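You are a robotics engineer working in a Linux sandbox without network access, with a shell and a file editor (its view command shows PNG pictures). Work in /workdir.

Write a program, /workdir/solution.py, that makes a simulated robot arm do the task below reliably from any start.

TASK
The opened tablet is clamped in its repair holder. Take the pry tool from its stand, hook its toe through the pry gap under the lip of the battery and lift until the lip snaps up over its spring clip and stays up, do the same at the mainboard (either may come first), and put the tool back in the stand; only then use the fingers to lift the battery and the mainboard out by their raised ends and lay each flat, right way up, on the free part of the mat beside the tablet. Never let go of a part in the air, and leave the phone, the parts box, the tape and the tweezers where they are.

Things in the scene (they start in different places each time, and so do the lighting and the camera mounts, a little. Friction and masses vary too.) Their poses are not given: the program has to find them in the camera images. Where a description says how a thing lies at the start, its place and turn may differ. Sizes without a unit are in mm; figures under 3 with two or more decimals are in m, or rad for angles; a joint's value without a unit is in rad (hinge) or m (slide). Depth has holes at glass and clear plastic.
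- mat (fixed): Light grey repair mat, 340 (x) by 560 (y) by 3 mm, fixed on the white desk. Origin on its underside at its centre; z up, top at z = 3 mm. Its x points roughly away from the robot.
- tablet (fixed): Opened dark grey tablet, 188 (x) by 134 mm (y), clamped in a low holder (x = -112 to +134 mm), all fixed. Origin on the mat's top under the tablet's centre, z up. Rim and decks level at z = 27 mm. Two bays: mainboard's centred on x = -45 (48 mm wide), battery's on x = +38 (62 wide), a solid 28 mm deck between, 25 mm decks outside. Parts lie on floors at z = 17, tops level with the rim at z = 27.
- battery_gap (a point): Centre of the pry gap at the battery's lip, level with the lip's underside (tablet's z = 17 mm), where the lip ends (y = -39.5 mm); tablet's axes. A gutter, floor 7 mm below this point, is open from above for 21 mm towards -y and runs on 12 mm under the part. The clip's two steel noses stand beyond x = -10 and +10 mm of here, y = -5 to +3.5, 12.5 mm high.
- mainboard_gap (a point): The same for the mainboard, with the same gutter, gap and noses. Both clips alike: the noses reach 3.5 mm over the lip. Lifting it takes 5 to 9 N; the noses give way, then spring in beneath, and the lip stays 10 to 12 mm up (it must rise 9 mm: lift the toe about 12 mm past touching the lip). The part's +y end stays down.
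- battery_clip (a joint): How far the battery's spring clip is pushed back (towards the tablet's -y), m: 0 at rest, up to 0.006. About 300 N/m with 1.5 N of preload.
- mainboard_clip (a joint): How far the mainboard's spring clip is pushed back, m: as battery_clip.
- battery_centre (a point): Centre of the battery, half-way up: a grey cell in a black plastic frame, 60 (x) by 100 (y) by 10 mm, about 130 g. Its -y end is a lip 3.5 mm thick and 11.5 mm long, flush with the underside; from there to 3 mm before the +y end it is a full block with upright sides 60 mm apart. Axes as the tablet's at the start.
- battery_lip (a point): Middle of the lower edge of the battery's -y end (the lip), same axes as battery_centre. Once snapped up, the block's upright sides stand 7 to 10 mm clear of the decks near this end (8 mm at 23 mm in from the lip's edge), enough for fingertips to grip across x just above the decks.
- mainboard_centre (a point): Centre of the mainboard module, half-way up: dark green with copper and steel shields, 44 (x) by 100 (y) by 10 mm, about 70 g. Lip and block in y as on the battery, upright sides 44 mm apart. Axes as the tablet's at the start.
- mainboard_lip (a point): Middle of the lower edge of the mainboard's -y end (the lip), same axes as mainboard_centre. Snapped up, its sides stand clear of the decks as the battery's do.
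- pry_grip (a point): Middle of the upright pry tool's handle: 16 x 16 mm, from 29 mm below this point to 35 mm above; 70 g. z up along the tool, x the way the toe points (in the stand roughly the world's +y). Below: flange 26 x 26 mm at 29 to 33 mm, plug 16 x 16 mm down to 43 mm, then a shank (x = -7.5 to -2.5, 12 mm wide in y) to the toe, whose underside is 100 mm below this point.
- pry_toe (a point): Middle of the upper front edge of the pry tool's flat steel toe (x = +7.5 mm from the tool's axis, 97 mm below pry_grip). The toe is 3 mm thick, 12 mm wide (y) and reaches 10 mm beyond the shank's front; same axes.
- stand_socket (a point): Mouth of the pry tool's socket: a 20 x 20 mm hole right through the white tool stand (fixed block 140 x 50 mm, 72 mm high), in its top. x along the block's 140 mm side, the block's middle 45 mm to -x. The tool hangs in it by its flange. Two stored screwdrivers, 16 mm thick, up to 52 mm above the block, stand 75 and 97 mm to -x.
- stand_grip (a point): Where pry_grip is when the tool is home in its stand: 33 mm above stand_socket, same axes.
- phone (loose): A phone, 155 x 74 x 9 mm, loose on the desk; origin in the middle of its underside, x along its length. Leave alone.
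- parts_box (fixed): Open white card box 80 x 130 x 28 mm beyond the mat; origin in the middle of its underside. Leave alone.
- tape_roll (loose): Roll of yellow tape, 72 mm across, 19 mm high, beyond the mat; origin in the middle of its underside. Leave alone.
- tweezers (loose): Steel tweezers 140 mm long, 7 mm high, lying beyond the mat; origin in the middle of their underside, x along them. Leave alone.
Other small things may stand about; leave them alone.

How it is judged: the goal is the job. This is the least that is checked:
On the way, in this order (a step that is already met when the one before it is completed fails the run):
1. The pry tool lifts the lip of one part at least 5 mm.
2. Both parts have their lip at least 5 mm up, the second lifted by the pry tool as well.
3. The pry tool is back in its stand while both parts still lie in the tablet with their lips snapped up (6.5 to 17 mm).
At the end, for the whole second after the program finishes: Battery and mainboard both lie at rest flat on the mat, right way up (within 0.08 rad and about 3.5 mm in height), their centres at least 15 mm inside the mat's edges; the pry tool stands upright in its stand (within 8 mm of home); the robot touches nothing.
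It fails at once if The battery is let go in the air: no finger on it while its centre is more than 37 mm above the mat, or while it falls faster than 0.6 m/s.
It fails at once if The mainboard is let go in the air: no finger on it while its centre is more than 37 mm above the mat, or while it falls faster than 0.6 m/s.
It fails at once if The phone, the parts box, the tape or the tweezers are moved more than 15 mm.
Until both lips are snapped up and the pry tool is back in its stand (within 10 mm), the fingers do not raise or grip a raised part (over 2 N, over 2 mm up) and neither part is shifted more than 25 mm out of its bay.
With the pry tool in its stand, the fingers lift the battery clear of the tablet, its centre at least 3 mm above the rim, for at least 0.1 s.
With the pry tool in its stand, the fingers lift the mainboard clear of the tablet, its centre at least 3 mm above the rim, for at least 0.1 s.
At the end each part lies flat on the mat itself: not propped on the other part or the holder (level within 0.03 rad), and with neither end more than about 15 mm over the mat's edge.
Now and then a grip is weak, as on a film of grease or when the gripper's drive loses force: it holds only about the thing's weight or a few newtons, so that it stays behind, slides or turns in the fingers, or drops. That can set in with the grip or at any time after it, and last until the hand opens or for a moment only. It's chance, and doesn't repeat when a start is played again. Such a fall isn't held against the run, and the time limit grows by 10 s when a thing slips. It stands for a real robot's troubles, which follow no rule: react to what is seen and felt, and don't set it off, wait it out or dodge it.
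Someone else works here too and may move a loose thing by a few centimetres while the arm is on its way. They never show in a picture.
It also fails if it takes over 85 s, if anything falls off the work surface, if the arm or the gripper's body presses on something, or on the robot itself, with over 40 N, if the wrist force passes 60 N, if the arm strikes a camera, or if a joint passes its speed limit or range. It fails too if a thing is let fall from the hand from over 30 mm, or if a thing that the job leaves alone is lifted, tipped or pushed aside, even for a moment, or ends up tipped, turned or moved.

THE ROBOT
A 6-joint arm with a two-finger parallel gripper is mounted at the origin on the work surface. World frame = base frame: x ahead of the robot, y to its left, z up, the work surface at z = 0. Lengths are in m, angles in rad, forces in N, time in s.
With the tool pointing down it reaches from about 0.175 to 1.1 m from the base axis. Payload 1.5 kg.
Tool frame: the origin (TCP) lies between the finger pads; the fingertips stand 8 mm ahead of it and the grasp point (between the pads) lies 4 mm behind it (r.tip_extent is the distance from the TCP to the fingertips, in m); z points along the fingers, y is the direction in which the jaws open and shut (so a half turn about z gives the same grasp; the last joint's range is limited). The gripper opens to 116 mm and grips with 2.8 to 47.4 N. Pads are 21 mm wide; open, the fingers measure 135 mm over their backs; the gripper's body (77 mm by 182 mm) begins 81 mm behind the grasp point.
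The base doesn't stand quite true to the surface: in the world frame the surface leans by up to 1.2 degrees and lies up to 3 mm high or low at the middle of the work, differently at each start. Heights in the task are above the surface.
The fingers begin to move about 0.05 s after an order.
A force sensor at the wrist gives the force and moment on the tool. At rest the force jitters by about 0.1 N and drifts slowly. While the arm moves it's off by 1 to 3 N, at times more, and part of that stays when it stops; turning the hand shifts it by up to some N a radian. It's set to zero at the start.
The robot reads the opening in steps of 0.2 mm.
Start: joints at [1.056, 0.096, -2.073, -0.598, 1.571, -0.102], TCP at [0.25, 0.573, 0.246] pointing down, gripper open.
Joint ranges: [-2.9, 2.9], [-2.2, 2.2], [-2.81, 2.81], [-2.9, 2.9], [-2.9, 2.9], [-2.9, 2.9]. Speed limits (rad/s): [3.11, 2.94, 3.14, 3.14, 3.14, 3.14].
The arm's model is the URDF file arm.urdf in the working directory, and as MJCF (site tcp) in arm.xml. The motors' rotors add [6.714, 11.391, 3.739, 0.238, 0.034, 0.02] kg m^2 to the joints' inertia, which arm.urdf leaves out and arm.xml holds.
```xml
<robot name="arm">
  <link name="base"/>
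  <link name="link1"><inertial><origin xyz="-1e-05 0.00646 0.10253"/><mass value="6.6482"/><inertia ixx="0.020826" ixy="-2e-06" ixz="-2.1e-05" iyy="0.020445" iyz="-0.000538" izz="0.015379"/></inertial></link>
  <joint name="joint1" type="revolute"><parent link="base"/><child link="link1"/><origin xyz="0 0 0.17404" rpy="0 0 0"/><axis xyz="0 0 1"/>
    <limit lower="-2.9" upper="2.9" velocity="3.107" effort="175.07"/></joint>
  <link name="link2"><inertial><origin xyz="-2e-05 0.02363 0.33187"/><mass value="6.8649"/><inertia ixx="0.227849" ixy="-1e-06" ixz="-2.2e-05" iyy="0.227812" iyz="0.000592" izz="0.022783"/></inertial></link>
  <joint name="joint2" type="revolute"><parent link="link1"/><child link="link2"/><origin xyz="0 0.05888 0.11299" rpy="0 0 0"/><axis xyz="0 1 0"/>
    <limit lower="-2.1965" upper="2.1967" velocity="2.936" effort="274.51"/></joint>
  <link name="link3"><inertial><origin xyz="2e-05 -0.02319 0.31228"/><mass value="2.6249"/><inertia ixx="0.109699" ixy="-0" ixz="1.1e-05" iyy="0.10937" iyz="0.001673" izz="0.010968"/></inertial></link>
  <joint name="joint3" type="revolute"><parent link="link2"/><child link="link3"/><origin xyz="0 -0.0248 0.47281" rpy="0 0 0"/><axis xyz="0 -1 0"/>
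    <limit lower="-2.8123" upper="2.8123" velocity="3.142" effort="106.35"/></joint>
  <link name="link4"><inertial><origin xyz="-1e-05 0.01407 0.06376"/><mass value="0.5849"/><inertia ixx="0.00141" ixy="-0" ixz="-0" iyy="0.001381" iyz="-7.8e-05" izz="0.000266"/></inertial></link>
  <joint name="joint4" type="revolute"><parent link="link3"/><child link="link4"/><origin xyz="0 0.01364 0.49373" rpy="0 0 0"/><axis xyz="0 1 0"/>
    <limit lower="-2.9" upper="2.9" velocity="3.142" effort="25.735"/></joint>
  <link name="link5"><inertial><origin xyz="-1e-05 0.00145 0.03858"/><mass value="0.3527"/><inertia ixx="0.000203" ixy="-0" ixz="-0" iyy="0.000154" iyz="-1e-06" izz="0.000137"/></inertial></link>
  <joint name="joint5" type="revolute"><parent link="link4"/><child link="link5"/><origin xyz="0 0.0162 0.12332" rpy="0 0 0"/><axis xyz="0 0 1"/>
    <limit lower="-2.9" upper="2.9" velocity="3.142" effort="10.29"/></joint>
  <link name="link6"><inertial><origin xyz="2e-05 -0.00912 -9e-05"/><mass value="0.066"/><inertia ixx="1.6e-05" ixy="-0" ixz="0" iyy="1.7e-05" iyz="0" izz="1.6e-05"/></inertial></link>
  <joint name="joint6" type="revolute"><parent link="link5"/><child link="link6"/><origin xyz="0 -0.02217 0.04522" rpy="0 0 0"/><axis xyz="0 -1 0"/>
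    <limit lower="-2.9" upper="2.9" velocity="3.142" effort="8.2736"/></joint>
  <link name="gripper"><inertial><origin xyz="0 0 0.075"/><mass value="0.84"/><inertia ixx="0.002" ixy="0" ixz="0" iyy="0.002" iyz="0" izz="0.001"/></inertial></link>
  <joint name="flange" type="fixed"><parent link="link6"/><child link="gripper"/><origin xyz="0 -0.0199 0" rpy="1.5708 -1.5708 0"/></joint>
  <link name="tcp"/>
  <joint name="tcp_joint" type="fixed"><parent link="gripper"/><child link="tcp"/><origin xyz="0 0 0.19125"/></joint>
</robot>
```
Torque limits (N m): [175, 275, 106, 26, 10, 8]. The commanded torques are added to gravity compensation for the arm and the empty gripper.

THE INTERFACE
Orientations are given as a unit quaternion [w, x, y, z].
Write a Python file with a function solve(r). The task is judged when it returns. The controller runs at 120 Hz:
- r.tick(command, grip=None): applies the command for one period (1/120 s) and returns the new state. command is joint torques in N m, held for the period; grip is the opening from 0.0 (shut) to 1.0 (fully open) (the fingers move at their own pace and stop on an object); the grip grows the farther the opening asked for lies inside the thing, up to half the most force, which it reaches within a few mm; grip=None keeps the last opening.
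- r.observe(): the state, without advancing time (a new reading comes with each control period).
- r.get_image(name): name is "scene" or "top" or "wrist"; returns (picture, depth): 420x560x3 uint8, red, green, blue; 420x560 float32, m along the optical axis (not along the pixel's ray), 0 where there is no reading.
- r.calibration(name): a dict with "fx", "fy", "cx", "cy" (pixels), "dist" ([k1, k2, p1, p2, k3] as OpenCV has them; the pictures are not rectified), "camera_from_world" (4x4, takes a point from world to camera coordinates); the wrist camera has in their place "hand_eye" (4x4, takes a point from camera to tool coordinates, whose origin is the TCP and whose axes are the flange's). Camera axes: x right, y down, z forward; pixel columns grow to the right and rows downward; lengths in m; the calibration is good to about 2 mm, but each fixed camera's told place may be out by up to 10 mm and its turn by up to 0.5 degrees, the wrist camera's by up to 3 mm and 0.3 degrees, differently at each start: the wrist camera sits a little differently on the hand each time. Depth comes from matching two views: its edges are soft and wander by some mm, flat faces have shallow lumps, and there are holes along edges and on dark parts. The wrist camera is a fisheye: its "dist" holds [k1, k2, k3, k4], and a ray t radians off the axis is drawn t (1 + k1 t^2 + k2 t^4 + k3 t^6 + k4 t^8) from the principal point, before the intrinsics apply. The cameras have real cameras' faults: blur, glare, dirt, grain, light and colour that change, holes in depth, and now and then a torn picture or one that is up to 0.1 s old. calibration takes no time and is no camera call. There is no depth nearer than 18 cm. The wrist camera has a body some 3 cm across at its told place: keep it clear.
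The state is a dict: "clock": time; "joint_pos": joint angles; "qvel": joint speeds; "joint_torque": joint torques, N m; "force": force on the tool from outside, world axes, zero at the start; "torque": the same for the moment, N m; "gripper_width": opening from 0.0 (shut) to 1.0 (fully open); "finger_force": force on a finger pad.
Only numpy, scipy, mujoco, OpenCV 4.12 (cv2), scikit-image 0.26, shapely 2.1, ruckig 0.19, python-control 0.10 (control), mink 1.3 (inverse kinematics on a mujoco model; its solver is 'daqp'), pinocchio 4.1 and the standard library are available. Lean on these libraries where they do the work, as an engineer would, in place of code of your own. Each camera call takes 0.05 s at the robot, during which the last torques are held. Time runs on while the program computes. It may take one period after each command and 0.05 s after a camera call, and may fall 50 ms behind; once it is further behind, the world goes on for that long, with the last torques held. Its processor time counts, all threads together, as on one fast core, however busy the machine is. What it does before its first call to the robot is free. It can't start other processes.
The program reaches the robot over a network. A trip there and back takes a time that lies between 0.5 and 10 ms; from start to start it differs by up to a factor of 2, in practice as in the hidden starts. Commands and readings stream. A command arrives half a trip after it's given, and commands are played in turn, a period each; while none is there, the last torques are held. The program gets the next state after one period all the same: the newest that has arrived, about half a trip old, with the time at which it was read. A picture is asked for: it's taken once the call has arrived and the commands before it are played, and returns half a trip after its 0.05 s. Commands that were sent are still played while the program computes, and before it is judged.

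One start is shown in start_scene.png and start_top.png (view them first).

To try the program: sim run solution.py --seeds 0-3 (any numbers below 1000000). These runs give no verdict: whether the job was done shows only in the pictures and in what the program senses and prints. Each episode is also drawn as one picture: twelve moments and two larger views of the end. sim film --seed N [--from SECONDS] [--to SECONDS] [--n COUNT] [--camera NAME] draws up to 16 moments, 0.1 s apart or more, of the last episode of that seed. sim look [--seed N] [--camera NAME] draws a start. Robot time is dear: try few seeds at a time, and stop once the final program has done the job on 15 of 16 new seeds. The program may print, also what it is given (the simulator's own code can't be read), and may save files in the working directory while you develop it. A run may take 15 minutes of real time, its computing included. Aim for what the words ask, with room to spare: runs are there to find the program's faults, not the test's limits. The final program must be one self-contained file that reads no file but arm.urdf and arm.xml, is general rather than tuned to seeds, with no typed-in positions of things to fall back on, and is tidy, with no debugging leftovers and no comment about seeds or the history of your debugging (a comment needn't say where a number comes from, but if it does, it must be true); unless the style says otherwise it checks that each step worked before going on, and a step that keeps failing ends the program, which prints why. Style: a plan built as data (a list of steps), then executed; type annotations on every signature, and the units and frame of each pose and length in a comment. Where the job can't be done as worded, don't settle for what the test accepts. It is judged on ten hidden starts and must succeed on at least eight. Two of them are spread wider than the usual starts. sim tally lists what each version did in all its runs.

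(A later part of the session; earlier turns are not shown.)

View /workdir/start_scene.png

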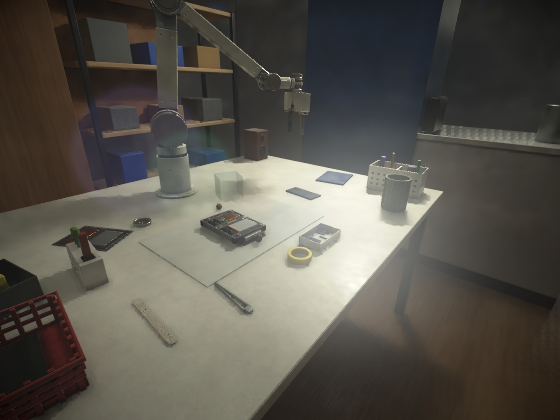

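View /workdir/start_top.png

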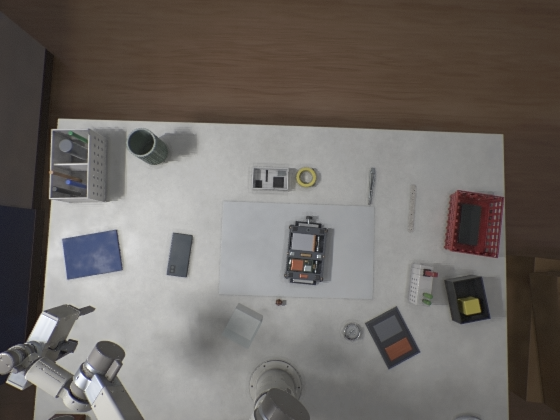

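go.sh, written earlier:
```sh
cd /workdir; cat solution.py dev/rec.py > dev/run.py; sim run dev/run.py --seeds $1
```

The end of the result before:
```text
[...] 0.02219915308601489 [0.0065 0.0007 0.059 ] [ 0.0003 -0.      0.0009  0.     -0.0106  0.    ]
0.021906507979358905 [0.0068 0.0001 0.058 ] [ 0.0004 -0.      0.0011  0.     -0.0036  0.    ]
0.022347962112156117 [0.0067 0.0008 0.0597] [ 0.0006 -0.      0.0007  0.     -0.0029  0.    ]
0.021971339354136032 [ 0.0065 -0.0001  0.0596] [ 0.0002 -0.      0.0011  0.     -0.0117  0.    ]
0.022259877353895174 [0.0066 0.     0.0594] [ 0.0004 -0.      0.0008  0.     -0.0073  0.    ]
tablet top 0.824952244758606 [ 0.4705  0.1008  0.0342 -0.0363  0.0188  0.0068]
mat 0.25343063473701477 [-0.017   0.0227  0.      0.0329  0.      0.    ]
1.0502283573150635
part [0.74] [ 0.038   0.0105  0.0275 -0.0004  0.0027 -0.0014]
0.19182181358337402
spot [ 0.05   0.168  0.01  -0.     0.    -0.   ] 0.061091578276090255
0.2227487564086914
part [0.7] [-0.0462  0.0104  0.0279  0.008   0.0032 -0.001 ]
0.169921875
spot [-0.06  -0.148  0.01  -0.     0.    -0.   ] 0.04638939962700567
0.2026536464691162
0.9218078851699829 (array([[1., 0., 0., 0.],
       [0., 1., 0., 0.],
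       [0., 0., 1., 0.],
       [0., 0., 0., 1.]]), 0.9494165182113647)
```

```bash
cd /workdir; bash dev/go.sh 0-1
```

```text
seed 0: ran (17.92 s, 1.21 s of it while the program computed)
  peaks (forces smoothed over 0.04 s; joint_speed as a share of its limit): {'wrist_N': 2.03, 'joint_speed': 0.76}
  printed:
    0.0 survey the desk
    tablet top 0.7997456192970276 [ 0.6532 -0.0345  0.0429  0.0651  0.0001  0.0116]
    mat 0.2834438383579254 [-0.0161 -0.0398  0.     -0.1299  0.      0.    ]
    0.4167 measure the tablet
    tablet 0.42485353350639343 [ 0.6508 -0.0378  0.0439  0.0904 -0.0252 -0.0021]
    tablet 0.37819626927375793 [ 0.6468 -0.0363  0.0446  0.0909  0.0409  0.0329]
    5.5 s: trying to measure the tablet: the wrist camera does not recognise the tablet
    tablet 0.4214595556259155 [ 0.6508 -0.0378  0.0441  0.0906 -0.0287 -0.0069]
    tablet 0.3759629726409912 [ 0.6468 -0.0363  0.0447  0.0909  0.0421  0.0328]
    11.0 s: trying to measure the tablet: the wrist camera does not recognise the tablet
    tablet 0.42979440093040466 [ 0.6507 -0.0379  0.0437  0.0898 -0.027  -0.0022]
    tablet 0.3881995677947998 [ 0.6468 -0.0362  0.0442  0.0906  0.0407  0.0322]
    16.4 s: trying to measure the tablet: the wrist camera does not recognise the tablet
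    Stopped: could not measure the tablet: the wrist camera does not recognise the tablet.
    LOG 20007 [ 9.9543 14.5634  7.5986  1.7284  0.5777  0.4614]
seed 1: ran (59.53 s, 1.49 s of it while the program computed)
  peaks (forces smoothed over 0.04 s; joint_speed as a share of its limit): {'wrist_N': 10.84, 'joint_speed': 0.76}
  printed:
    0.0 survey the desk
    tablet top 0.8250875473022461 [ 0.4705  0.1008  0.034  -0.0366  0.0188  0.0065]
    mat 0.25300687551498413 [-0.017   0.0228 -0.      0.033   0.      0.    ]
    0.4083 measure the tablet
    tablet 0.6390799880027771 [ 0.4752  0.0862  0.0309 -0.0336  0.0181 -0.0036]
    tablet 0.6562272310256958 [ 0.4774  0.0885  0.0309 -0.0338  0.0158  0.0001]
    half [-0.0011 -0.0012  0.      0.0001  0.0011 -0.0019]
    5.425 measure the stand
    stand top 0.9240463376045227 [ 0.4286 -0.4608  0.0728  0.2244  0.0165  0.0111]
    stand 0.8613038659095764 [ 0.4789 -0.4687  0.0734  0.2066  0.0169  0.0023] 0.9443715810775757 [-0.0001  0.    ]
    stand 0.8657240271568298 [ 0.4789 -0.4687  0.0735  0.2085  0.0169  0.0024] 0.956066906452179 [ 0.0001 -0.0006]
    9.3917 take the pry tool
    toe 2 [0.0066 0.0002 0.0602] [ 0.0005 -0.      0.0008  0.     -0.006   0.    ]
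    13.0917 pry the battery up
      hold [ 0.0001 -0.     -0.0023  0.     -0.0171  0.    ] 0.0029690288899186976
    floor True [ 0.0383 -0.0499  0.0098]
    in [ 0.0382 -0.0391  0.0119]
    lip 0.010760102941528557 [ 0.038   0.0105  0.0323 -0.      0.0017 -0.1079]
    22.1917 pry the mainboard up
      hold [ 0.0003 -0.     -0.0023  0.     -0.0141  0.    ] 0.00017150255522144423
    floor True [-0.0447 -0.0498  0.0098]
    in [-0.045  -0.039   0.0118]
    lip 0.010830910548006722 [-0.045   0.0105  0.0325 -0.      0.0007 -0.1048]
    29.775 put the pry tool back
      hold [-0.     -0.     -0.0018  0.     -0.0153  0.    ] 0.000628826408021017
    stow True [-0.0002  0.0001 -0.0001] -0.0034255227859984437
    38.025 lay the battery on the mat
    part [0.77] [ 0.0376  0.012   0.0327 -0.0018 -0.0011 -0.1094]
    spot [ 0.05  -0.148  0.01   0.     0.    -0.   ] 0.056120351005869984
    ground 0.02807318566312987 0.03485551321357819
    deck True 0.028853626629762562
    sag 0.0 0.0 0.059701706602309945
    down True [ 0.0002  0.0002 -0.0006] 0.059701706602309945
    part [0.74] [ 0.0496 -0.148   0.0102  0.0032  0.0005 -0.0036]
    48.625 lay the mainboard on the mat
    part [0.7] [-0.045   0.0122  0.033   0.0015  0.006  -0.1091]
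    spot [-0.06  -0.148  0.01   0.     0.    -0.   ] 0.060013742868882114
    ground 0.027851548680622614 0.03513150243055874
    deck True 0.028875075515177928
    sag 0.0 0.0 0.04357648681261852
    down True [ 0.0002  0.0002 -0.0008] 0.04357648681261852
    part [0.74] [-0.0592 -0.1481  0.0105  0.0009  0.0035 -0.0028]
    Done after 58.0 s.
    LOG 35582 [10.3121 11.4275  7.2843  1.6968  0.6059  0.4831]
seed 0 drawn, picture: /workdir/pics/film_6_0.png
seed 1 drawn, picture: /workdir/pics/film_6_1.png
2 run
```

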